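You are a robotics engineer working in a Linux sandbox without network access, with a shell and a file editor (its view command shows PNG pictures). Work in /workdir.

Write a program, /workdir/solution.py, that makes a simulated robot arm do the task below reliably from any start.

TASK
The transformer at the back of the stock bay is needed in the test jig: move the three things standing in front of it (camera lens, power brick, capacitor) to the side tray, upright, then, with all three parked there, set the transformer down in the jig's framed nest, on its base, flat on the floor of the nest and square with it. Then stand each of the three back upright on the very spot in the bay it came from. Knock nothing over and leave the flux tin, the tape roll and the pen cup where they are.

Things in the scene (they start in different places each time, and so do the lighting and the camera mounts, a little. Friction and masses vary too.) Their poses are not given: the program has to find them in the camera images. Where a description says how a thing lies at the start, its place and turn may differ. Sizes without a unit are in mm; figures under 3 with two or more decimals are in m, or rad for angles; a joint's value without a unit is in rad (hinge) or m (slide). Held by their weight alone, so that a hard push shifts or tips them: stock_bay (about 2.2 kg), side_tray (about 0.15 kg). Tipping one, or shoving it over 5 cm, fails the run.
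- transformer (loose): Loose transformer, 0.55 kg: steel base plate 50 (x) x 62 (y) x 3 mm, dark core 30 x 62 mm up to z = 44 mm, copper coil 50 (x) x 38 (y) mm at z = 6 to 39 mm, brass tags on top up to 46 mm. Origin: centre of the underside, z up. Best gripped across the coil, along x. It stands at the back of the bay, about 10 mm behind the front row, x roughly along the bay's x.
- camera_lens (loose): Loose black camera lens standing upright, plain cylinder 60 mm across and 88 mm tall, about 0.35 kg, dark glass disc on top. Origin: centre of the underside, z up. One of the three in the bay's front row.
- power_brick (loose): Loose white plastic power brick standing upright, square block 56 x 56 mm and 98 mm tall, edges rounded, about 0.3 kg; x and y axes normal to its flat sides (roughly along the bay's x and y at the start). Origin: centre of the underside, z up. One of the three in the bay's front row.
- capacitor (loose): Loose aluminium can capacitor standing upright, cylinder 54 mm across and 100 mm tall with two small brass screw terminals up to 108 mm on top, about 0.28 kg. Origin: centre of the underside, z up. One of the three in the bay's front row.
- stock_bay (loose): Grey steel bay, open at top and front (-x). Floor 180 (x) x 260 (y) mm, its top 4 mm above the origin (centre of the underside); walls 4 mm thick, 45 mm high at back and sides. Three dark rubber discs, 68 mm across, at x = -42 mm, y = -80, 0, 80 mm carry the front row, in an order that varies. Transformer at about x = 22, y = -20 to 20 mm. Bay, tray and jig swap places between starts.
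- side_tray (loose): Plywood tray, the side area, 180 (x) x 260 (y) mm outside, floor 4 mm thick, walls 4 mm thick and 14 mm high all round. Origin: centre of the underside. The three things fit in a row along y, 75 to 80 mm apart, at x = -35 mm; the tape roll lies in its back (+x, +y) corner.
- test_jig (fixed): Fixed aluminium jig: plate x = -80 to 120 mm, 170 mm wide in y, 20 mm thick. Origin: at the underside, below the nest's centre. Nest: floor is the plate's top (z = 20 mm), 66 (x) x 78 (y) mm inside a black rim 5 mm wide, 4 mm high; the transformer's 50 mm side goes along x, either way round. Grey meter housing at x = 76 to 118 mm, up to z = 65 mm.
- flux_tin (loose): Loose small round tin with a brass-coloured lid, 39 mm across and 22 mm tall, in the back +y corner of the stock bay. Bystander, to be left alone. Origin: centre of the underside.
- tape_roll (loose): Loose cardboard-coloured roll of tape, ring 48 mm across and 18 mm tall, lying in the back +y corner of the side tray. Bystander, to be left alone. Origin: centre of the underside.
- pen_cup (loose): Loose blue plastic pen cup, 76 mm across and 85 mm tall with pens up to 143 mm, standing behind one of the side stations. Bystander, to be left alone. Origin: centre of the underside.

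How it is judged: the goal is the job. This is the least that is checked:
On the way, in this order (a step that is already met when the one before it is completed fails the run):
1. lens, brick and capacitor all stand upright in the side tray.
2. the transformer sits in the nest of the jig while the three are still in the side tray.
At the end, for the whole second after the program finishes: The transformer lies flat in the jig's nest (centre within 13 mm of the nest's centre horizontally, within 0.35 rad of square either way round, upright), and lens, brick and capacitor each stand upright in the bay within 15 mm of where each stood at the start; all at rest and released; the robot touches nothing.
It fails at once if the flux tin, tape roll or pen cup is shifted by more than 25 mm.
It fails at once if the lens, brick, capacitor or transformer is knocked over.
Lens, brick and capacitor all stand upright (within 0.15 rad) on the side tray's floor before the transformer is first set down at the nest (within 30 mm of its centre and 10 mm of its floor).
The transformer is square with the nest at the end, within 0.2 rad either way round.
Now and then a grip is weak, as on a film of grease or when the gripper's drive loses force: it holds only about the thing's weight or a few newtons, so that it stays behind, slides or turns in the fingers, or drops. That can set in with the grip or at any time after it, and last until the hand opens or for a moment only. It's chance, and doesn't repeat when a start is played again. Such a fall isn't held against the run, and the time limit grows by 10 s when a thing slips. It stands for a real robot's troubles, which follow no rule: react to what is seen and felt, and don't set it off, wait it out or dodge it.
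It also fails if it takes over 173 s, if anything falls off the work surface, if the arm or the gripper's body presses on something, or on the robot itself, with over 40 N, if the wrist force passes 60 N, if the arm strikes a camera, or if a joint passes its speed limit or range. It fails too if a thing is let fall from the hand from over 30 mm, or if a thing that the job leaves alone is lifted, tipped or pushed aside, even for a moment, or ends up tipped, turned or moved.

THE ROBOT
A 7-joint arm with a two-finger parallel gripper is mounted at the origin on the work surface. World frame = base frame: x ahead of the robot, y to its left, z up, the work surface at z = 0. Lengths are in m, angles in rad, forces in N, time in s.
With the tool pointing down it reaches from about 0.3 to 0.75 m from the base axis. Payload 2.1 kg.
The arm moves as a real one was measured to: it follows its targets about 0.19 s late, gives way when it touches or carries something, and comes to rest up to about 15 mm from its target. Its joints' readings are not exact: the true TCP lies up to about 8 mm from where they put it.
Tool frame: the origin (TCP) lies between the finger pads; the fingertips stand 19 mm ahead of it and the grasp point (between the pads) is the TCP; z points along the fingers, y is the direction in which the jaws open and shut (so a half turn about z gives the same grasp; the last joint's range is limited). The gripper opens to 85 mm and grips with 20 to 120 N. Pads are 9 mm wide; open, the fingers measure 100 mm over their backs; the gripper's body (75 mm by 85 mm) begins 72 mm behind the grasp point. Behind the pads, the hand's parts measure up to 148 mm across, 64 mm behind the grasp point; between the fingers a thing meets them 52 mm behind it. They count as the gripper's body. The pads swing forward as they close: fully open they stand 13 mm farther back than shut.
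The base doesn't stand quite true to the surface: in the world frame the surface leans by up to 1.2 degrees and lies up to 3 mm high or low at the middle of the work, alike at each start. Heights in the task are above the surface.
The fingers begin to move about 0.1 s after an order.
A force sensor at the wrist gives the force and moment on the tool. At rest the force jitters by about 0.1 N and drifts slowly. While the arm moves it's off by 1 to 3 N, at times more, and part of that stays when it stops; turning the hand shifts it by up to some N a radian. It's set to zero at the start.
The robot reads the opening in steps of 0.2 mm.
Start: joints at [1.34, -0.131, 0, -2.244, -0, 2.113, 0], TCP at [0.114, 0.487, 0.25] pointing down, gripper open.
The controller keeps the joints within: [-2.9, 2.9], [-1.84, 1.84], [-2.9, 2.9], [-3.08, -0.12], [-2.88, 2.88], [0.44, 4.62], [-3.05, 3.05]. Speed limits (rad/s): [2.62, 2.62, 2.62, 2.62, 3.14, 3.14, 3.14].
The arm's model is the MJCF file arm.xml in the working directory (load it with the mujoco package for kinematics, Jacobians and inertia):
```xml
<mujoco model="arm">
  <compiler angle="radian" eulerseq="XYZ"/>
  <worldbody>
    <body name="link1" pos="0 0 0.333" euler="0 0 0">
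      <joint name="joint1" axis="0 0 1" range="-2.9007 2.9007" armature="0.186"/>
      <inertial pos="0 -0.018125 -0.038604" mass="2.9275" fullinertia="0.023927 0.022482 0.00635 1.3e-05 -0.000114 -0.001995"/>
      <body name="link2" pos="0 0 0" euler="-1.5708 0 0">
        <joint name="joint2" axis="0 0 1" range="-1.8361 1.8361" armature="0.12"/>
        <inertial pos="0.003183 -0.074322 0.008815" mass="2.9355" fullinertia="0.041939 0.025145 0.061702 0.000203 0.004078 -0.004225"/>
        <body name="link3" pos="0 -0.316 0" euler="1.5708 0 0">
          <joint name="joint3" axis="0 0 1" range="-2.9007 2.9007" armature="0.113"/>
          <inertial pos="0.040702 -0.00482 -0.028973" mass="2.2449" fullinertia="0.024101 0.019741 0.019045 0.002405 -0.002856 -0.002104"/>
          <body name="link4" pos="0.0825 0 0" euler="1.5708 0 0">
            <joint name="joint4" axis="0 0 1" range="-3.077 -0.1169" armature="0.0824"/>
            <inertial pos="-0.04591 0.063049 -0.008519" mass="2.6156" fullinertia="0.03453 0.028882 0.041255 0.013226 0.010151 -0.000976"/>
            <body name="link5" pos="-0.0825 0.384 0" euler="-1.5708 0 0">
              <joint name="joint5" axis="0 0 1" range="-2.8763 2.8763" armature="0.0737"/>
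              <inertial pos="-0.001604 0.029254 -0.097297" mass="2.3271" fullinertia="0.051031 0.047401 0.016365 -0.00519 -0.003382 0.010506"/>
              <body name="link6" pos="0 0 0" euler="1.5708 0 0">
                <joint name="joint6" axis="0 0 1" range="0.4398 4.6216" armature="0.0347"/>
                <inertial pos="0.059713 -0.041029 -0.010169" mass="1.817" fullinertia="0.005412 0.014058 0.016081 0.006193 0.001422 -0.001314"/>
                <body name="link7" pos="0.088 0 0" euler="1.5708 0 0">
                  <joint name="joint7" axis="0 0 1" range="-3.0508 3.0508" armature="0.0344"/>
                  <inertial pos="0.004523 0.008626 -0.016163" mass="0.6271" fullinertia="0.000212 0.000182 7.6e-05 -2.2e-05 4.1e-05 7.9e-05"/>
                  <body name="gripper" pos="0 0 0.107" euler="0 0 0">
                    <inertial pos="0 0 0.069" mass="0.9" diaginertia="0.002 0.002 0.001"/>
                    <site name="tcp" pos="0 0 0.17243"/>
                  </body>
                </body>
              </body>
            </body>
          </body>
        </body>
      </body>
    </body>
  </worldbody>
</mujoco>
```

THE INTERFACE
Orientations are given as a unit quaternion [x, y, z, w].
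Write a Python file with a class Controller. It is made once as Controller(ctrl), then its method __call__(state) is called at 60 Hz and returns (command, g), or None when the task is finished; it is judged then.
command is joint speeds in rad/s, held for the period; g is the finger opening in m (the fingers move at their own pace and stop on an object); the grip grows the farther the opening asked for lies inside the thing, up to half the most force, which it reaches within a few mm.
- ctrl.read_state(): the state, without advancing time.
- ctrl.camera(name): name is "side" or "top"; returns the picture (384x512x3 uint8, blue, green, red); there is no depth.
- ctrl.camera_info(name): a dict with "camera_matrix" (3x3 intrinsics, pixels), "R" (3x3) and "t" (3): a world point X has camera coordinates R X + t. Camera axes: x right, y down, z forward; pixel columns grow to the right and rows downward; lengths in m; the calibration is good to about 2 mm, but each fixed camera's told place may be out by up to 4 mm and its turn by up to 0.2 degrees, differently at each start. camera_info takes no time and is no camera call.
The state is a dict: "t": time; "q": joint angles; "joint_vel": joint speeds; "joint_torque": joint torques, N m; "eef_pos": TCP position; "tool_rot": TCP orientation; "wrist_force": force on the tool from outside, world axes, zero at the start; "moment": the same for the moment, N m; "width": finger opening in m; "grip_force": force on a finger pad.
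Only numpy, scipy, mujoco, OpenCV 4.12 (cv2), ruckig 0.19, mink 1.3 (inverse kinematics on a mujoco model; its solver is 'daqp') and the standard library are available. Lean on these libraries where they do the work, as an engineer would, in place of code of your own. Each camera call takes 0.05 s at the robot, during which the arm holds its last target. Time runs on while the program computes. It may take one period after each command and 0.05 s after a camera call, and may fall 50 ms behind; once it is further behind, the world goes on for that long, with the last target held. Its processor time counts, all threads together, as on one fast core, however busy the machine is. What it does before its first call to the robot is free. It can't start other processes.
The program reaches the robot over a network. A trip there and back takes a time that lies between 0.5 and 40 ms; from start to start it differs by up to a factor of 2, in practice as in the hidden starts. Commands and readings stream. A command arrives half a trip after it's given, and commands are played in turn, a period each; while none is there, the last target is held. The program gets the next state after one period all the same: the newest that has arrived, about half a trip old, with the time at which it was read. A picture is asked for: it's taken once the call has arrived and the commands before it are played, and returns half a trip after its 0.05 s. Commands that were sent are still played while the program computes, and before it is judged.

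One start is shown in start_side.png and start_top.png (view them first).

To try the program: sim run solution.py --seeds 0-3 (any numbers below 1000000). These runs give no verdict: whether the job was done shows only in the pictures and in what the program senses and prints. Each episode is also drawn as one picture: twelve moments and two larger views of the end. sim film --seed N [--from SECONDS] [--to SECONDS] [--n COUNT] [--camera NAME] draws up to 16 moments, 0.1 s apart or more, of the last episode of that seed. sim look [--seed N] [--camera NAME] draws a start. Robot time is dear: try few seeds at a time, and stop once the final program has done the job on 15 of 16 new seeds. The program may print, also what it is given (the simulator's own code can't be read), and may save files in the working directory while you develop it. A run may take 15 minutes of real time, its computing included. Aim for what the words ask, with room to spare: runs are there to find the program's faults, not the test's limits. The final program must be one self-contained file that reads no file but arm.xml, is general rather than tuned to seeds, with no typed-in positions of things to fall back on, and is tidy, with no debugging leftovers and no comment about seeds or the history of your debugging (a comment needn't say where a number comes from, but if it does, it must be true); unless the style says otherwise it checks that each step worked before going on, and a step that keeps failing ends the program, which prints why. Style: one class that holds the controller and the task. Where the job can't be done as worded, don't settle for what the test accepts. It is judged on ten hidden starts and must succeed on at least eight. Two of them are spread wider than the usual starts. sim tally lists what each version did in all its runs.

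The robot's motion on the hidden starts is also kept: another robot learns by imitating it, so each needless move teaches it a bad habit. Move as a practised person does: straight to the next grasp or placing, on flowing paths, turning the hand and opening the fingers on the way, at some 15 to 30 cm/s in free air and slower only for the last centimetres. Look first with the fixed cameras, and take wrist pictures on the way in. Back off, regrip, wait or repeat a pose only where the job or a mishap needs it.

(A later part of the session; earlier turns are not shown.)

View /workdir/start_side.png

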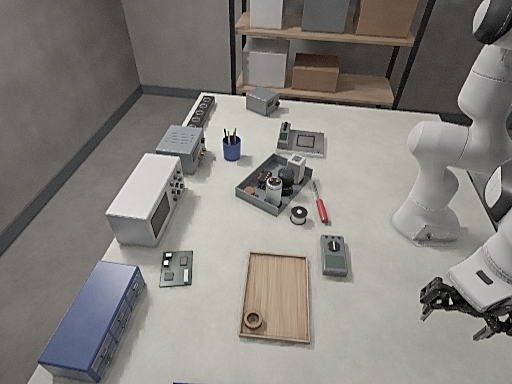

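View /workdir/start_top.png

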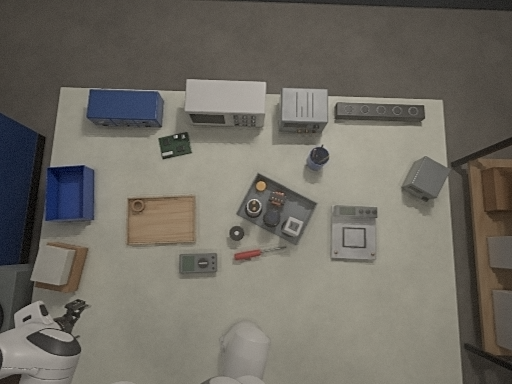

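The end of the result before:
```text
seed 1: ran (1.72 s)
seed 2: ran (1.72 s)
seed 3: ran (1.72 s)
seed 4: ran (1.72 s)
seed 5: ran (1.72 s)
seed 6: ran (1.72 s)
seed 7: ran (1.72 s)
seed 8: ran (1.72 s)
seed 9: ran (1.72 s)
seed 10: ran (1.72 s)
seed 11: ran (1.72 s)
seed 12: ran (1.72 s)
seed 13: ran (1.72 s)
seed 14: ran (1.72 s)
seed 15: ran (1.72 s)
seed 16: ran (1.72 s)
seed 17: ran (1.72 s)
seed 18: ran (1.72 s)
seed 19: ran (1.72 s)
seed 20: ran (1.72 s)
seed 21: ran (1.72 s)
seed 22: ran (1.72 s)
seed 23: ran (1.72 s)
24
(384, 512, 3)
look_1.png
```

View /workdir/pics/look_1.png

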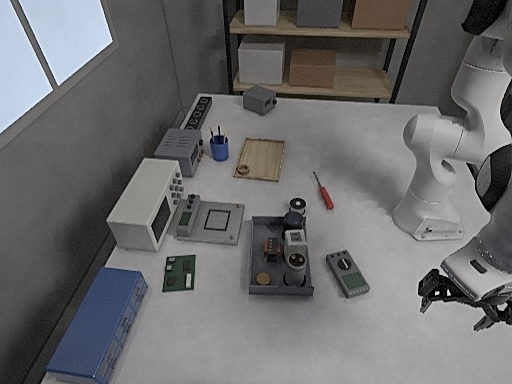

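```bash
cd /workdir/data; i=0; for f in $(ls g*.pkl); do mv $f s$i.pkl; i=$((i+1)); done; cd ..; cat > dev/mont.py <<'E'
import pickle,cv2,numpy as np
D=[pickle.load(open(f'data/s{i}.pkl','rb')) for i in range(24)]
for k in range(2):
  for n,(y0,y1,x0,x1) in dict(top=(120,320,80,440),side=(90,384,140,400)).items():
    T=[]
    for i in range(12*k,12*k+12):
        im=cv2.resize(D[i][n][0][y0:y1,x0:x1],None,fx=1.6,fy=1.6,interpolation=cv2.INTER_CUBIC);cv2.putText(im,str(i),(5,20),0,.7,(0,0,255),2);T.append(im)
    c=3 if n=='top' else 4
    cv2.imwrite(f'pics/m_{n}{k}.png',np.vstack([np.hstack(T[j:j+c]) for j in range(0,12,c)]))
for d in D: print([(-d[n]['R'].T@d[n]['t']).round(3) for n in('top_i','side_i')], d['top_i']['camera_matrix'][0].round(1), np.std(np.array(d['top'],float),0,ddof=1).mean())
d=D[0]
cv2.imwrite('pics/z.png',np.vstack([cv2.resize(np.mean(d['top'],0).astype('u1')[160:270,210:390],None,fx=7,fy=7,interpolation=cv2.INTER_CUBIC),cv2.resize(np.mean(d['side'],0).astype('u1')[115:225,190:370],None,fx=7,fy=7,interpolation=cv2.INTER_CUBIC)]))
E
python dev/mont.py
```

View /workdir/pics/m_top0.png

View /workdir/pics/m_side0.png

View /workdir/pics/m_top1.png

View /workdir/pics/z.png

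```text
[array([ 0.345, -0.012,  1.254]), array([0.435, 0.79 , 0.826])] [325.3   0.  255.9] 1.8061047741668521
[array([ 0.33 , -0.002,  1.277]), array([0.434, 0.805, 0.84 ])] [325.3   0.  255.9] 1.7092326790080692
[array([0.34 , 0.016, 1.28 ]), array([0.43 , 0.808, 0.862])] [325.3   0.  255.9] 2.0996749035031264
[array([ 3.530e-01, -1.000e-03,  1.281e+00]), array([0.414, 0.812, 0.826])] [325.3   0.  255.9] 1.8815615788469549
[array([ 0.331, -0.015,  1.281]), array([0.45 , 0.779, 0.855])] [325.3   0.  255.9] 1.861185326519692
[array([0.339, 0.01 , 1.268]), array([0.419, 0.802, 0.845])] [325.3   0.  255.9] 2.1113264104876808
[array([ 0.367, -0.016,  1.269]), array([0.436, 0.789, 0.838])] [325.3   0.  255.9] 1.9120596612192189
[array([ 0.328, -0.011,  1.26 ]), array([0.417, 0.785, 0.846])] [325.3   0.  255.9] 1.8341451687515868
[array([0.361, 0.008, 1.271]), array([0.45 , 0.793, 0.863])] [325.3   0.  255.9] 2.1809611510456213
[array([ 0.338, -0.003,  1.281]), array([0.448, 0.806, 0.849])] [325.3   0.  255.9] 1.8966177107031055
[array([ 0.366, -0.01 ,  1.287]), array([0.452, 0.808, 0.864])] [325.3   0.  255.9] 1.960927184501819
[array([0.35 , 0.005, 1.27 ]), array([0.419, 0.808, 0.857])] [325.3   0.  255.9] 1.8634747300572312
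[array([ 0.337, -0.01 ,  1.287]), array([0.441, 0.789, 0.867])] [325.3   0.  255.9] 1.8344794006620542
[array([ 0.364, -0.005,  1.282]), array([0.422, 0.797, 0.855])] [325.3   0.  255.9] 2.010184527248219
[array([ 0.361, -0.004,  1.273]), array([0.426, 0.787, 0.844])] [325.3   0.  255.9] 2.183085802155925
[array([0.336, 0.003, 1.281]), array([0.43 , 0.801, 0.856])] [325.3   0.  255.9] 1.8022490178499087
[array([ 0.342, -0.024,  1.278]), array([0.452, 0.78 , 0.831])] [325.3   0.  255.9] 1.8670071574633953
[array([0.368, 0.009, 1.266]), array([0.431, 0.782, 0.828])] [325.3   0.  255.9] 1.9354666630733617
[array([ 0.349, -0.019,  1.281]), array([0.424, 0.8  , 0.859])] [325.3   0.  255.9] 1.8496051686144592
[array([0.362, 0.015, 1.28 ]), array([0.423, 0.78 , 0.836])] [325.3   0.  255.9] 2.0499897471339987
[array([ 0.362, -0.011,  1.276]), array([0.432, 0.79 , 0.85 ])] [325.3   0.  255.9] 2.05028596808893
[array([0.361, 0.014, 1.264]), array([0.428, 0.804, 0.844])] [325.3   0.  255.9] 1.981781843360223
[array([ 0.335, -0.013,  1.253]), array([0.432, 0.792, 0.846])] [325.3   0.  255.9] 1.8059021677375198
[array([0.352, 0.003, 1.289]), array([0.42 , 0.787, 0.855])] [325.3   0.  255.9] 1.8853359877369482
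```

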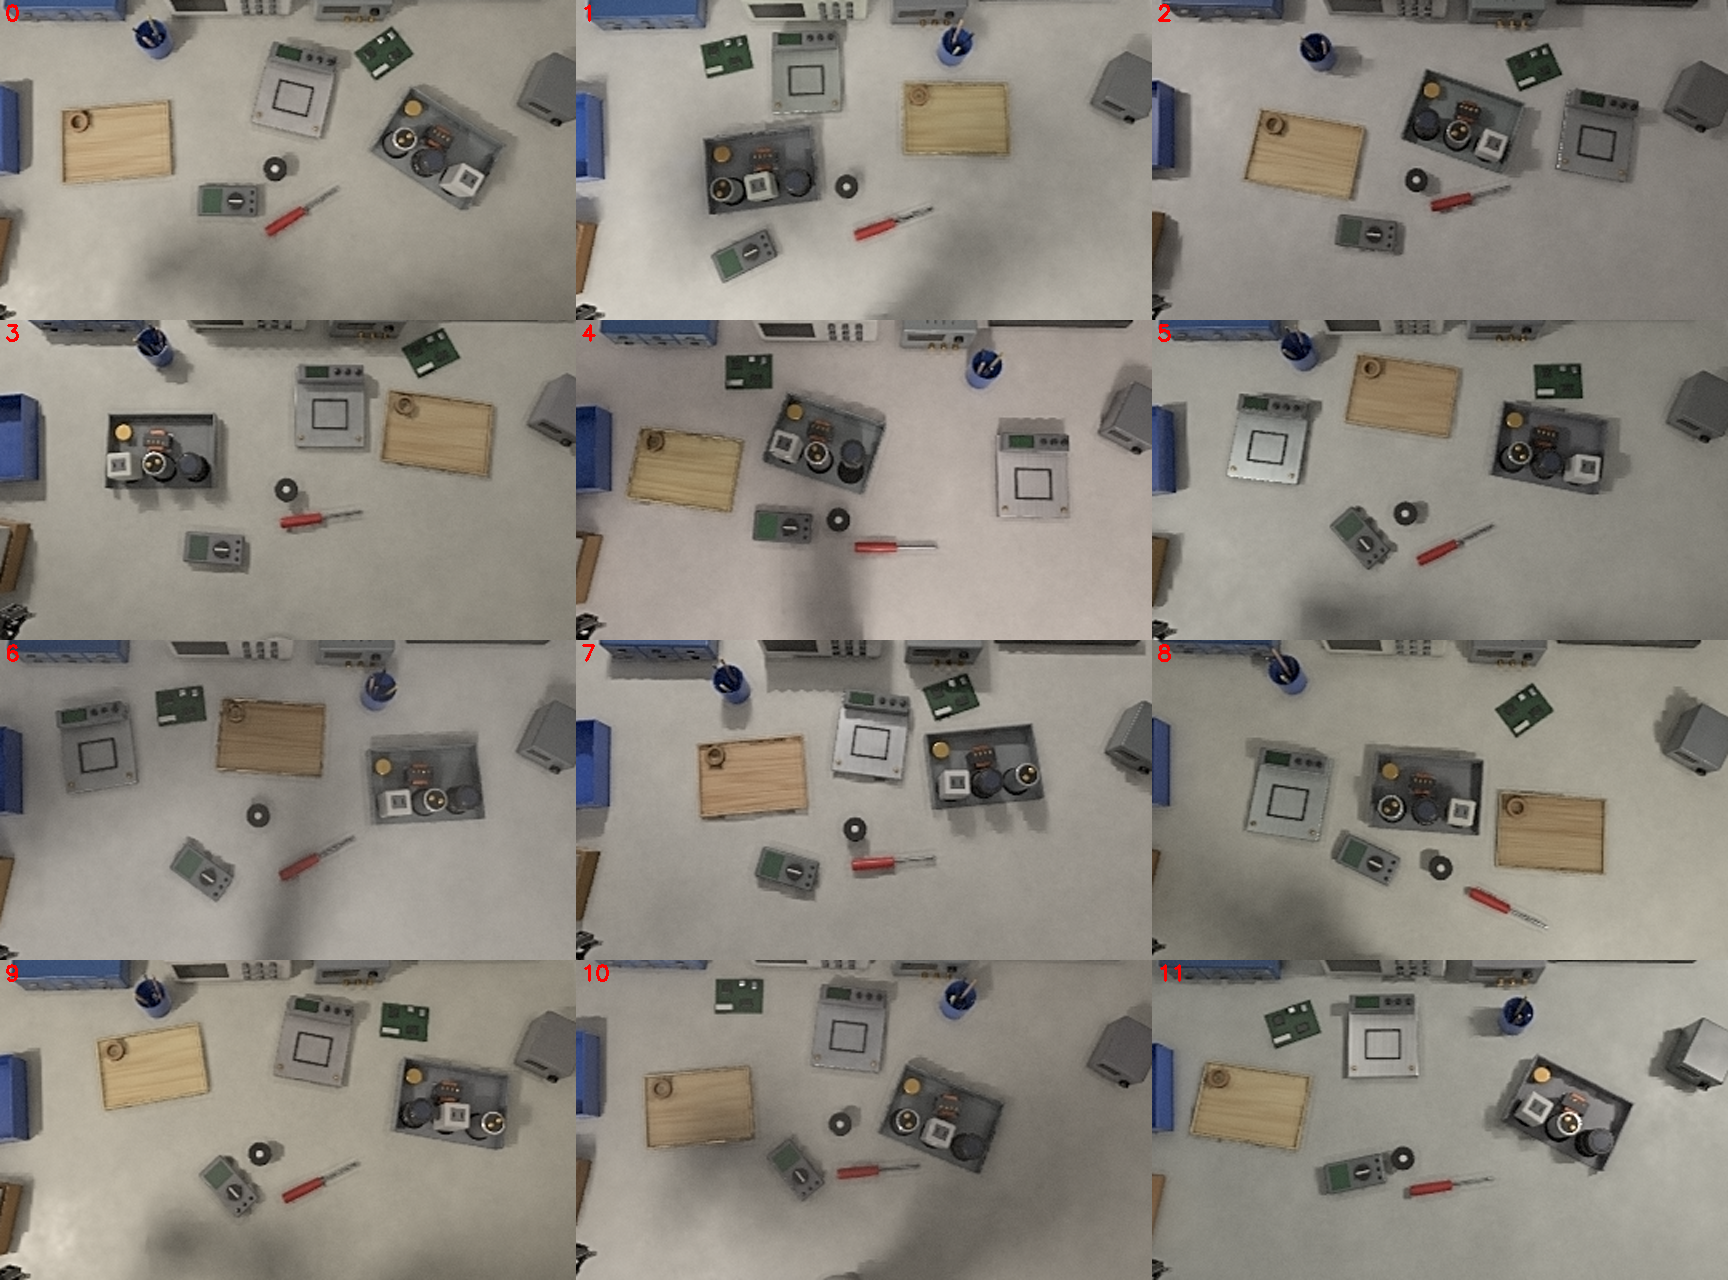

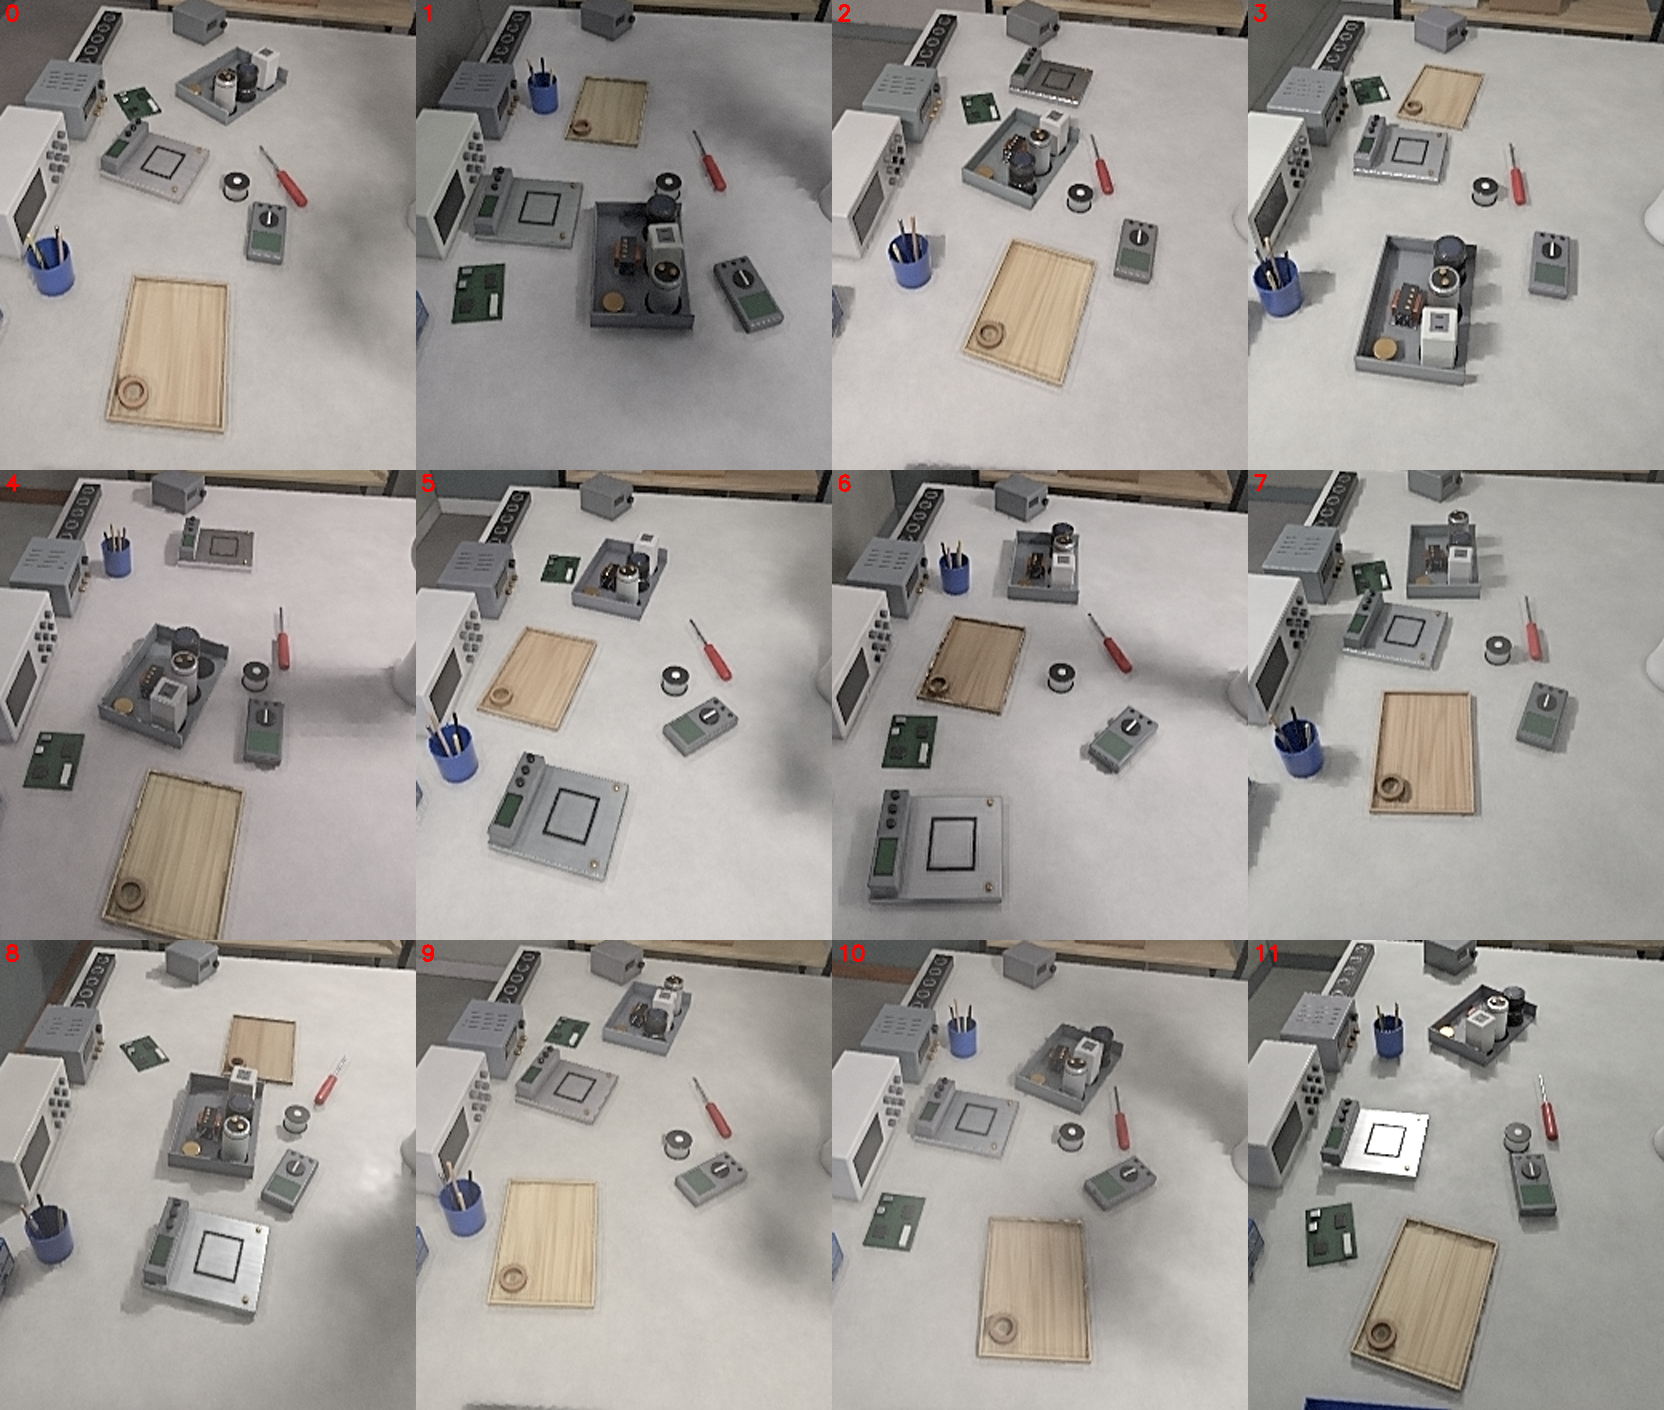

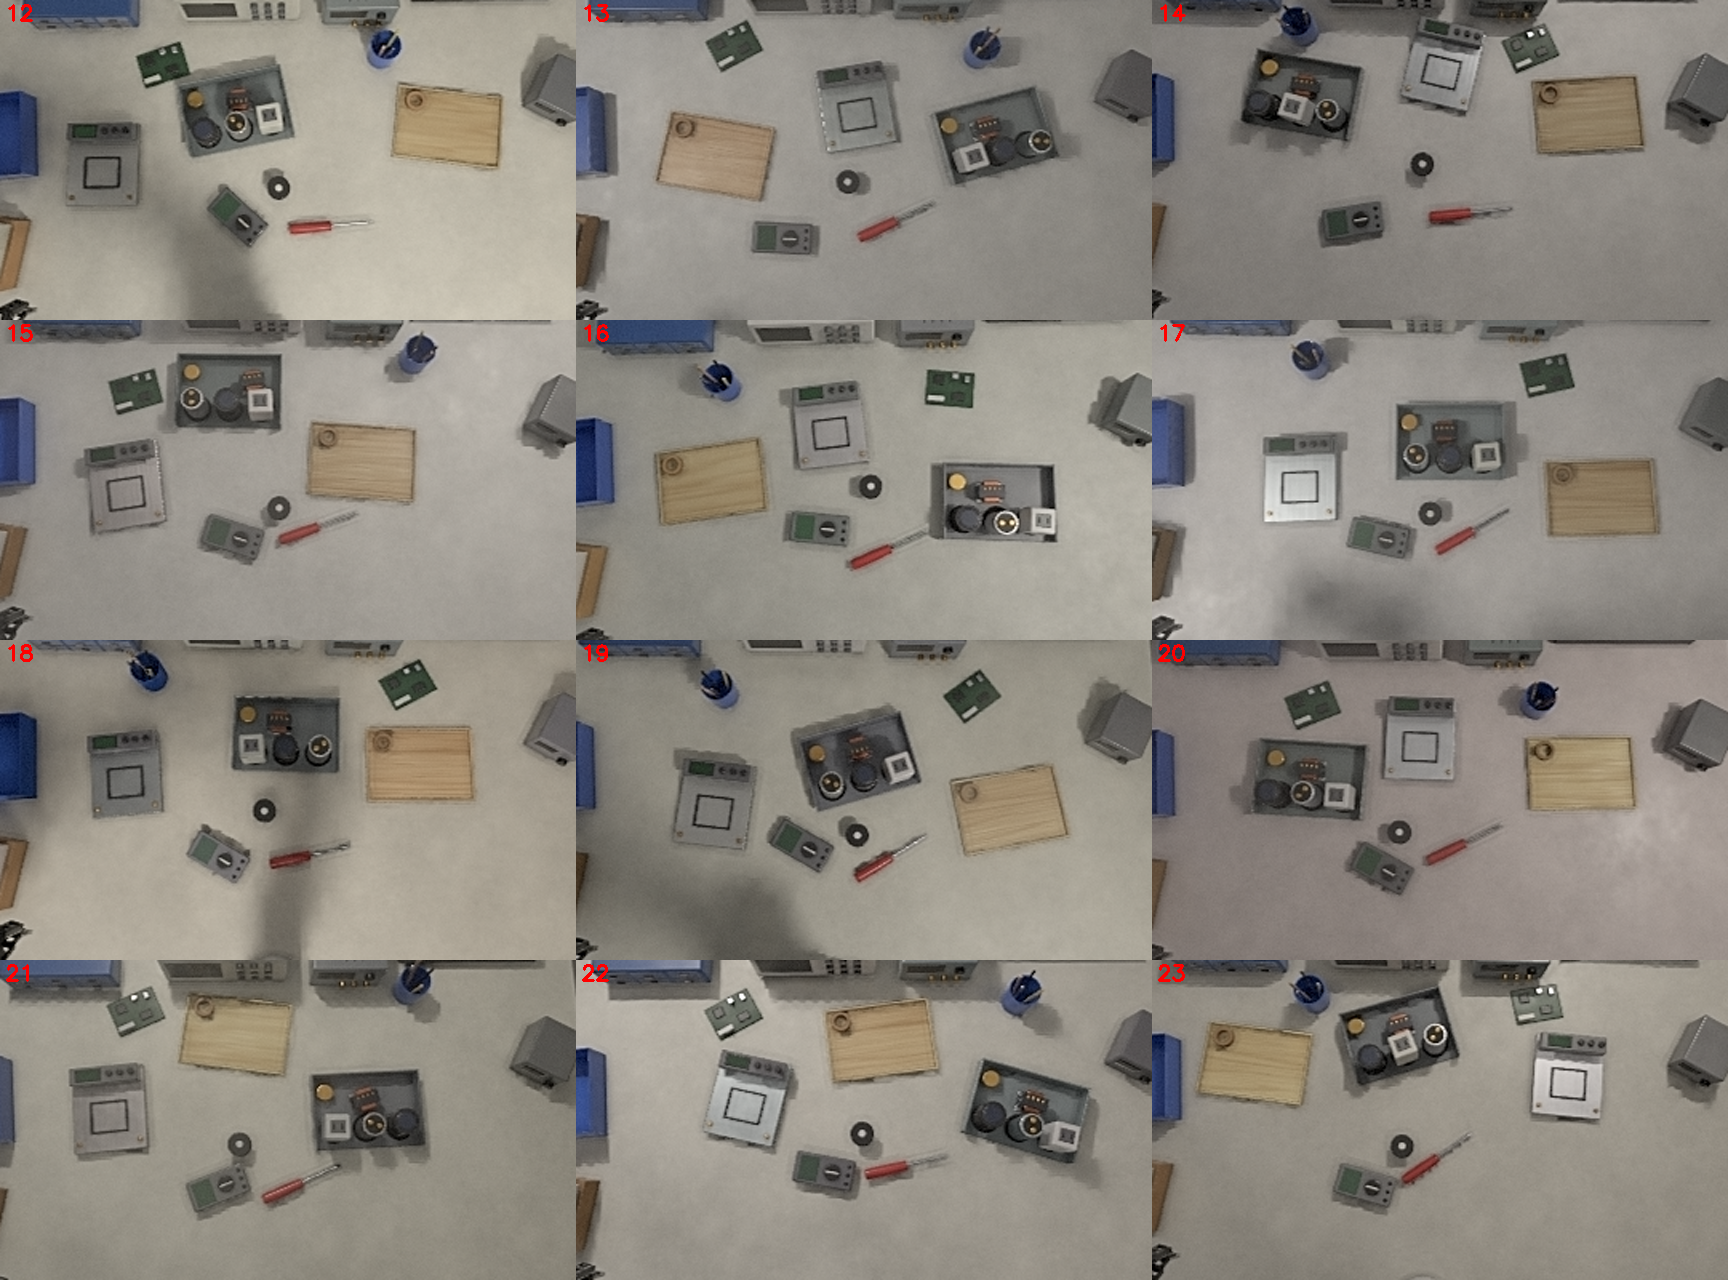

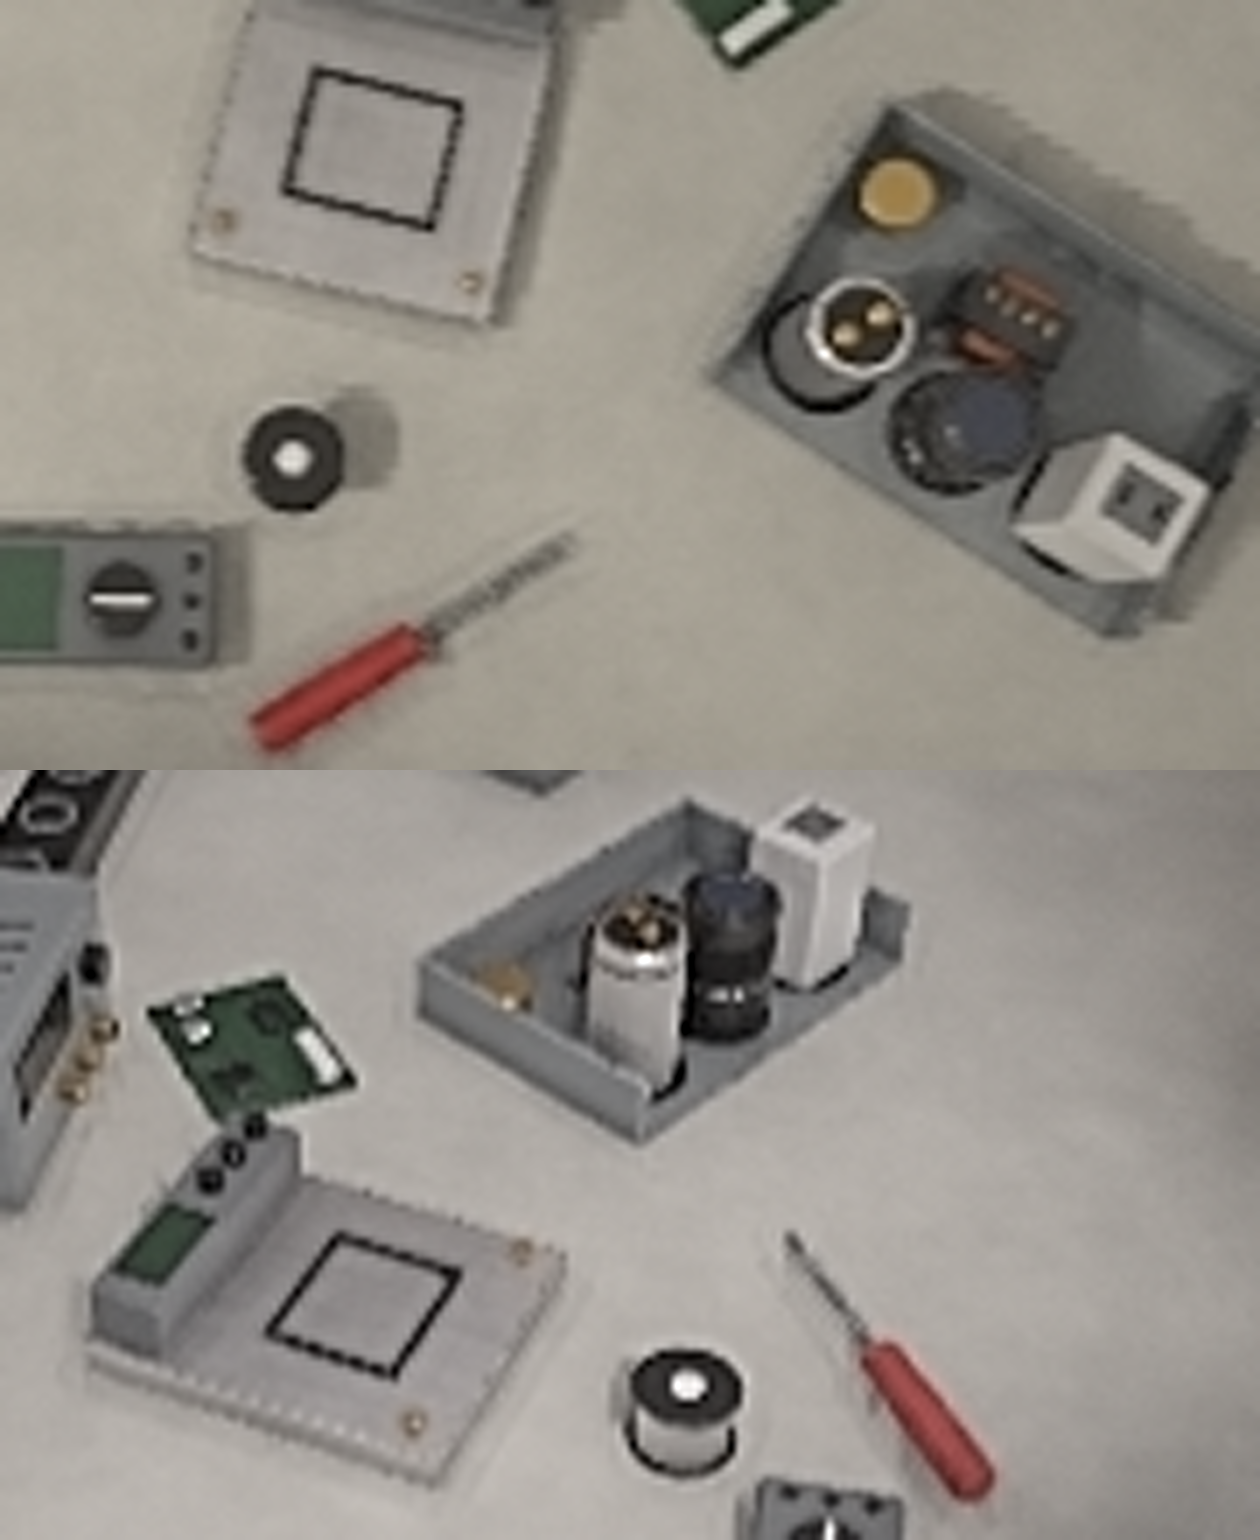

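```bash
cd /workdir; cat > dev/ident.py <<'E'
import numpy as np, pickle, time, mujoco
from scipy.spatial.transform import Rotation as Ro
DT=1/60
class Controller:
    def __init__(s, ctrl):
        s.c=ctrl; s.m=mujoco.MjModel.from_xml_path('arm.xml'); s.d=mujoco.MjData(s.m)
        s.st=ctrl.read_state(); s.q=s.st['q'].copy(); s.g=.085; s.log=[]; s.pics=[]; s.gen=s.run()
    def fk(s,q):
        s.d.qpos[:]=q; mujoco.mj_kinematics(s.m,s.d); mujoco.mj_comPos(s.m,s.d)
        J=np.zeros((6,7)); mujoco.mj_jacSite(s.m,s.d,J[:3],J[3:],0)
        return s.d.site_xpos[0].copy(), s.d.site_xmat[0].reshape(3,3).copy(),J
    def ik(s,p,yaw):
        q=s.q.copy(); R=Ro.from_euler('xz',[np.pi,yaw]).as_matrix()
        for _ in range(3):
            a,b,J=s.fk(q); P=np.linalg.pinv(J)
            n=np.zeros(7); n[2]=-.05*q[2]
            q+=P@np.r_[p-a,Ro.from_matrix(R@b.T).as_rotvec()]+n-P@J@n
        return q
    def move(s,p,yaw,T):
        a,R,_=s.fk(s.q); y0=np.arctan2(R[1,0],R[0,0])
        for u in np.linspace(0,1,int(T*60)):
            w=u**3*(10-15*u+6*u*u); q=s.ik(a+w*(np.array(p)-a),y0+w*(yaw-y0)); v=(q-s.q)/DT; s.q=q; yield v
    def wait(s,T):
        for _ in range(int(T*60)): yield np.zeros(7)
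    def snap(s): s.pics.append(dict(st=s.st,top=s.c.camera('top'),side=s.c.camera('side')))
    def run(s):
        s.snap(); h=np.pi/2
        for p,y,g in [((.42,.45,.40),h,.085),((.42,.45,.40),h-1.5,.085),((.5,.3,.17),h,.085),((.55,0,.17),h,.055),((.5,-.3,.17),h,.085),((.5,-.3,.25),h,0)]:
            s.g=g
            yield from s.move(p,y,2); yield from s.wait(1); s.snap()
        pickle.dump(dict(log=s.log,pics=s.pics,top_i=s.c.camera_info('top'),side_i=s.c.camera_info('side')),open('/workdir/data/id%d.pkl'%time.time_ns(),'wb'))
    def __call__(s,st):
        s.st=st; v=next(s.gen,None)
        if v is None: return None
        s.log.append((st,s.q.copy(),s.g)); return v,s.g
E
sim run dev/ident.py --seeds 0-1; cd data; i=0; for f in id*.pkl; do mv $f i$i.pkl; i=$((i+1)); done; cd ..; python -c "import matplotlib" ; python - <<'E'
import pickle,cv2,numpy as np
d=pickle.load(open('data/i0.pkl','rb'));T=[]
for n in('side','top'):
  for p in d['pics']+d['pics'][:1]:
    i=d[n+'_i'];u=i['camera_matrix']@(i['R']@(p['st']['eef_pos']+[0,0,.04])+i['t']);w=int(80/u[2]);u=u[:2]/u[2]
    T.append(cv2.resize(cv2.getRectSubPix(p[n],(w,w),tuple(u)),(450,450),interpolation=cv2.INTER_CUBIC))
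cv2.imwrite('pics/z.png',np.vstack([np.hstack(T[j:j+4]) for j in range(0,16,4)]))
E
```

View /workdir/pics/z.png

```text
seed 0: ran (20.03 s)
  peaks (forces smoothed over 0.04 s; joint_speed as a share of its limit): {'wrist_N': 0.92, 'joint_speed': 0.53}
seed 1: ran (20.03 s)
  peaks (forces smoothed over 0.04 s; joint_speed as a share of its limit): {'wrist_N': 0.91, 'joint_speed': 0.53}
seed 0 drawn, picture: /workdir/pics/film_26_0.png
seed 1 drawn, picture: /workdir/pics/film_26_1.png
2 run
Traceback (most recent call last):
  File "<string>", line 1, in <module>
    import matplotlib
ModuleNotFoundError: No module named 'matplotlib'
```

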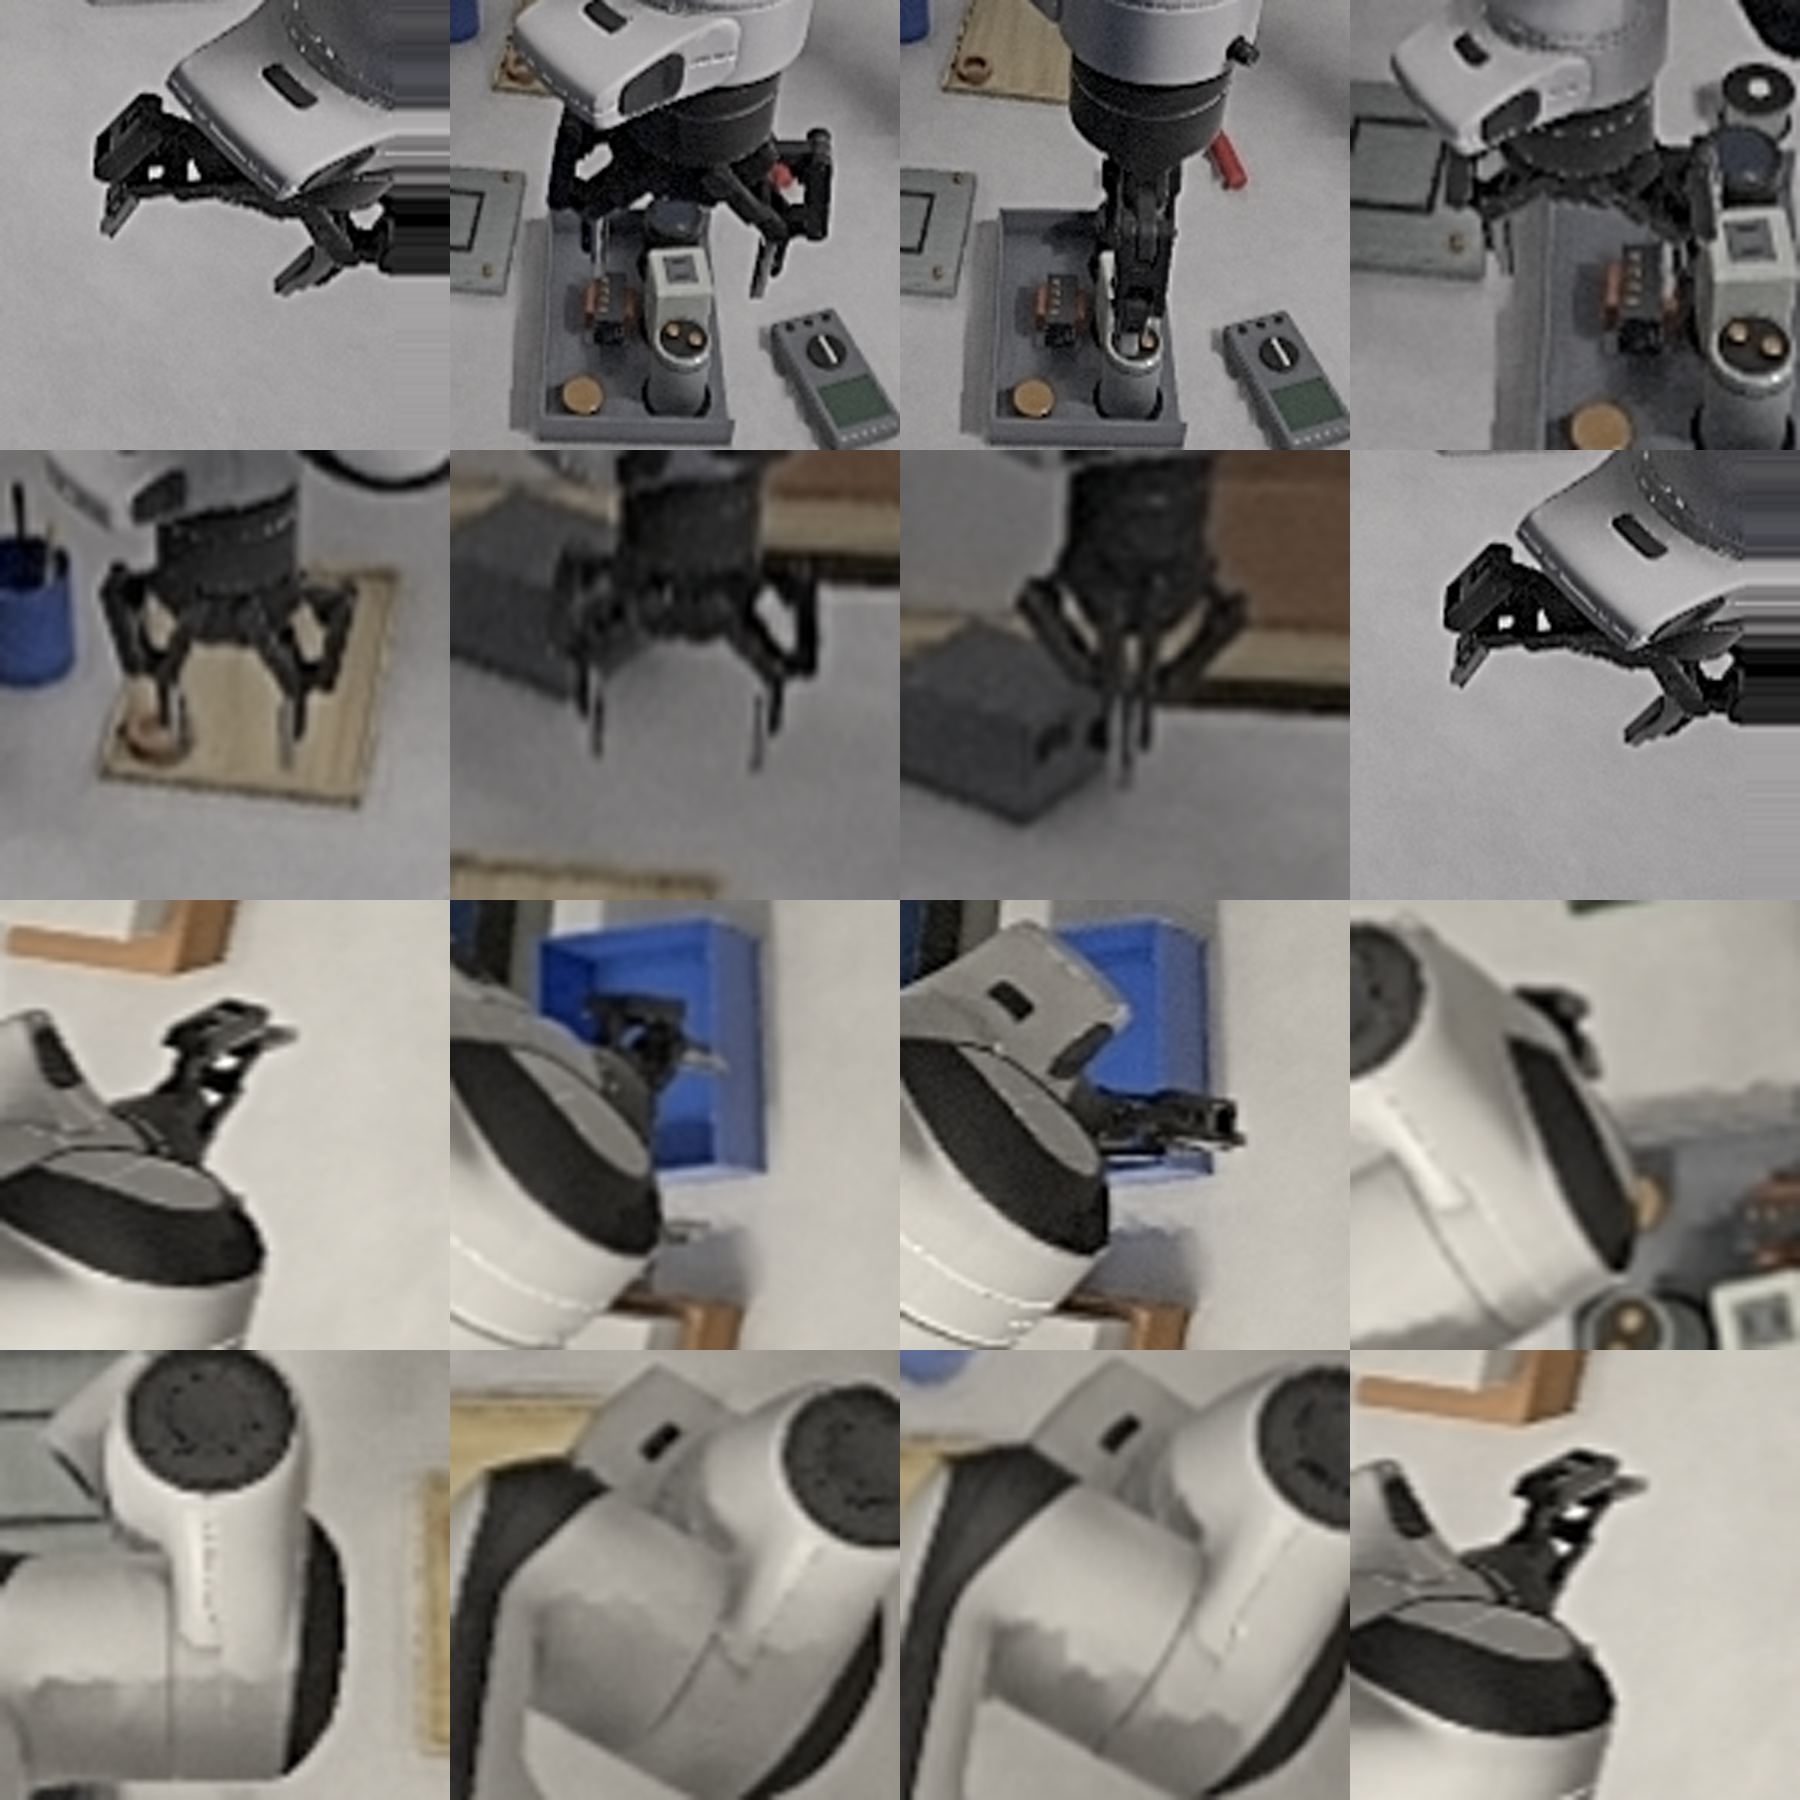

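```bash
cd /workdir; cat > dev/plot.py <<'E'
import cv2,numpy as np
COL=[(0,0,220),(0,150,0),(220,0,0),(0,150,220),(200,0,200),(150,150,0),(0,0,0)]
def plot(t,panels,fn='pics/z.png',W=1700,H=230):
    out=[]
    for name,Y in panels:
        Y=np.array(Y,float).reshape(len(t),-1);im=np.full((H,W,3),255,'u1');lo,hi=Y.min(),Y.max()+1e-9
        X=60+(t-t[0])/(t[-1]-t[0])*(W-70);f=lambda y:H-15-(y-lo)/(hi-lo)*(H-30)
        for v in np.linspace(lo,hi,5):cv2.line(im,(60,int(f(v))),(W,int(f(v))),(225,)*3);cv2.putText(im,'%.3g'%v,(2,int(f(v))+4),0,.4,(0,0,0))
        if lo<0<hi:cv2.line(im,(60,int(f(0))),(W,int(f(0))),(150,)*3)
        for v in np.arange(np.ceil(t[0]),t[-1],1 if t[-1]-t[0]<40 else 2):
            x=int(np.interp(v,t,X));cv2.line(im,(x,0),(x,H),(225,)*3);cv2.putText(im,'%d'%v,(x,H-2),0,.4,(0,0,0))
        for k in range(Y.shape[1]):cv2.polylines(im,[np.c_[X,f(Y[:,k])].astype('i4')],False,COL[k%7],1,16)
        cv2.putText(im,name,(70,15),0,.55,(0,0,0));out.append(im)
    cv2.imwrite(fn,np.vstack(out))
E
cat > dev/a.py <<'E'
import pickle,numpy as np,mujoco
from plot import plot
np.set_printoptions(precision=4,suppress=True,linewidth=150)
m=mujoco.MjModel.from_xml_path('arm.xml');D=mujoco.MjData(m)
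def fk(q):D.qpos[:]=q;mujoco.mj_kinematics(m,D);return D.site_xpos[0].copy()
for k in (1,0):
  d=pickle.load(open(f'data/i{k}.pkl','rb'));L=d['log'];g=lambda k:np.array([l[0][k] for l in L]);qt=np.array([l[1] for l in L]);q=g('q');v=g('joint_vel')
  for j in range(7):
    ok=abs(v[:,j])>.02
    if ok.sum()>10:
      A=np.c_[v[:,j],np.sign(v[:,j]),np.ones(len(v)),np.gradient(v[:,j])*60][ok];x=np.linalg.lstsq(A,(qt-q)[ok,j])[0];print(j,x,np.std(A@x-(qt-q)[ok,j]))
plot(g('t'),[('qt-q mrad',np.clip((qt-q)*1e3,-40,40)),('pos err',np.clip(1e3*(np.array([fk(x) for x in qt])-g('eef_pos')),-25,25)),('v',v),('F',g('wrist_force')),('M',g('moment')),('w',np.c_[g('width'),[l[2] for l in L]]),('gf',g('grip_force'))])
E
python dev/a.py
```

View /workdir/pics/z.png

```text
0 [ 0.1711  0.0071 -0.0071  0.0121] 0.0031317143245011853
1 [ 0.324   0.0059 -0.004   0.0299] 0.011711109824955043
2 [0.1964 0.0053 0.0085 0.0213] 0.0025176982642412193
3 [0.2661 0.0153 0.003  0.0228] 0.011733696772581256
5 [ 0.2161  0.0229 -0.0099  0.0174] 0.004511504072061602
6 [0.2064 0.0189 0.0023 0.0164] 0.003779176269011562
0 [ 0.1712  0.0071 -0.0071  0.012 ] 0.003130464605777103
1 [ 0.3243  0.0059 -0.0041  0.0295] 0.011904118947297466
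2 [0.1981 0.0051 0.0085 0.0209] 0.0024540381440413374
3 [0.2661 0.0153 0.003  0.0229] 0.011723420937727418
5 [ 0.2166  0.0229 -0.0098  0.0174] 0.004527713307514165
6 [0.2063 0.0189 0.0022 0.0165] 0.0037780070718180362
```

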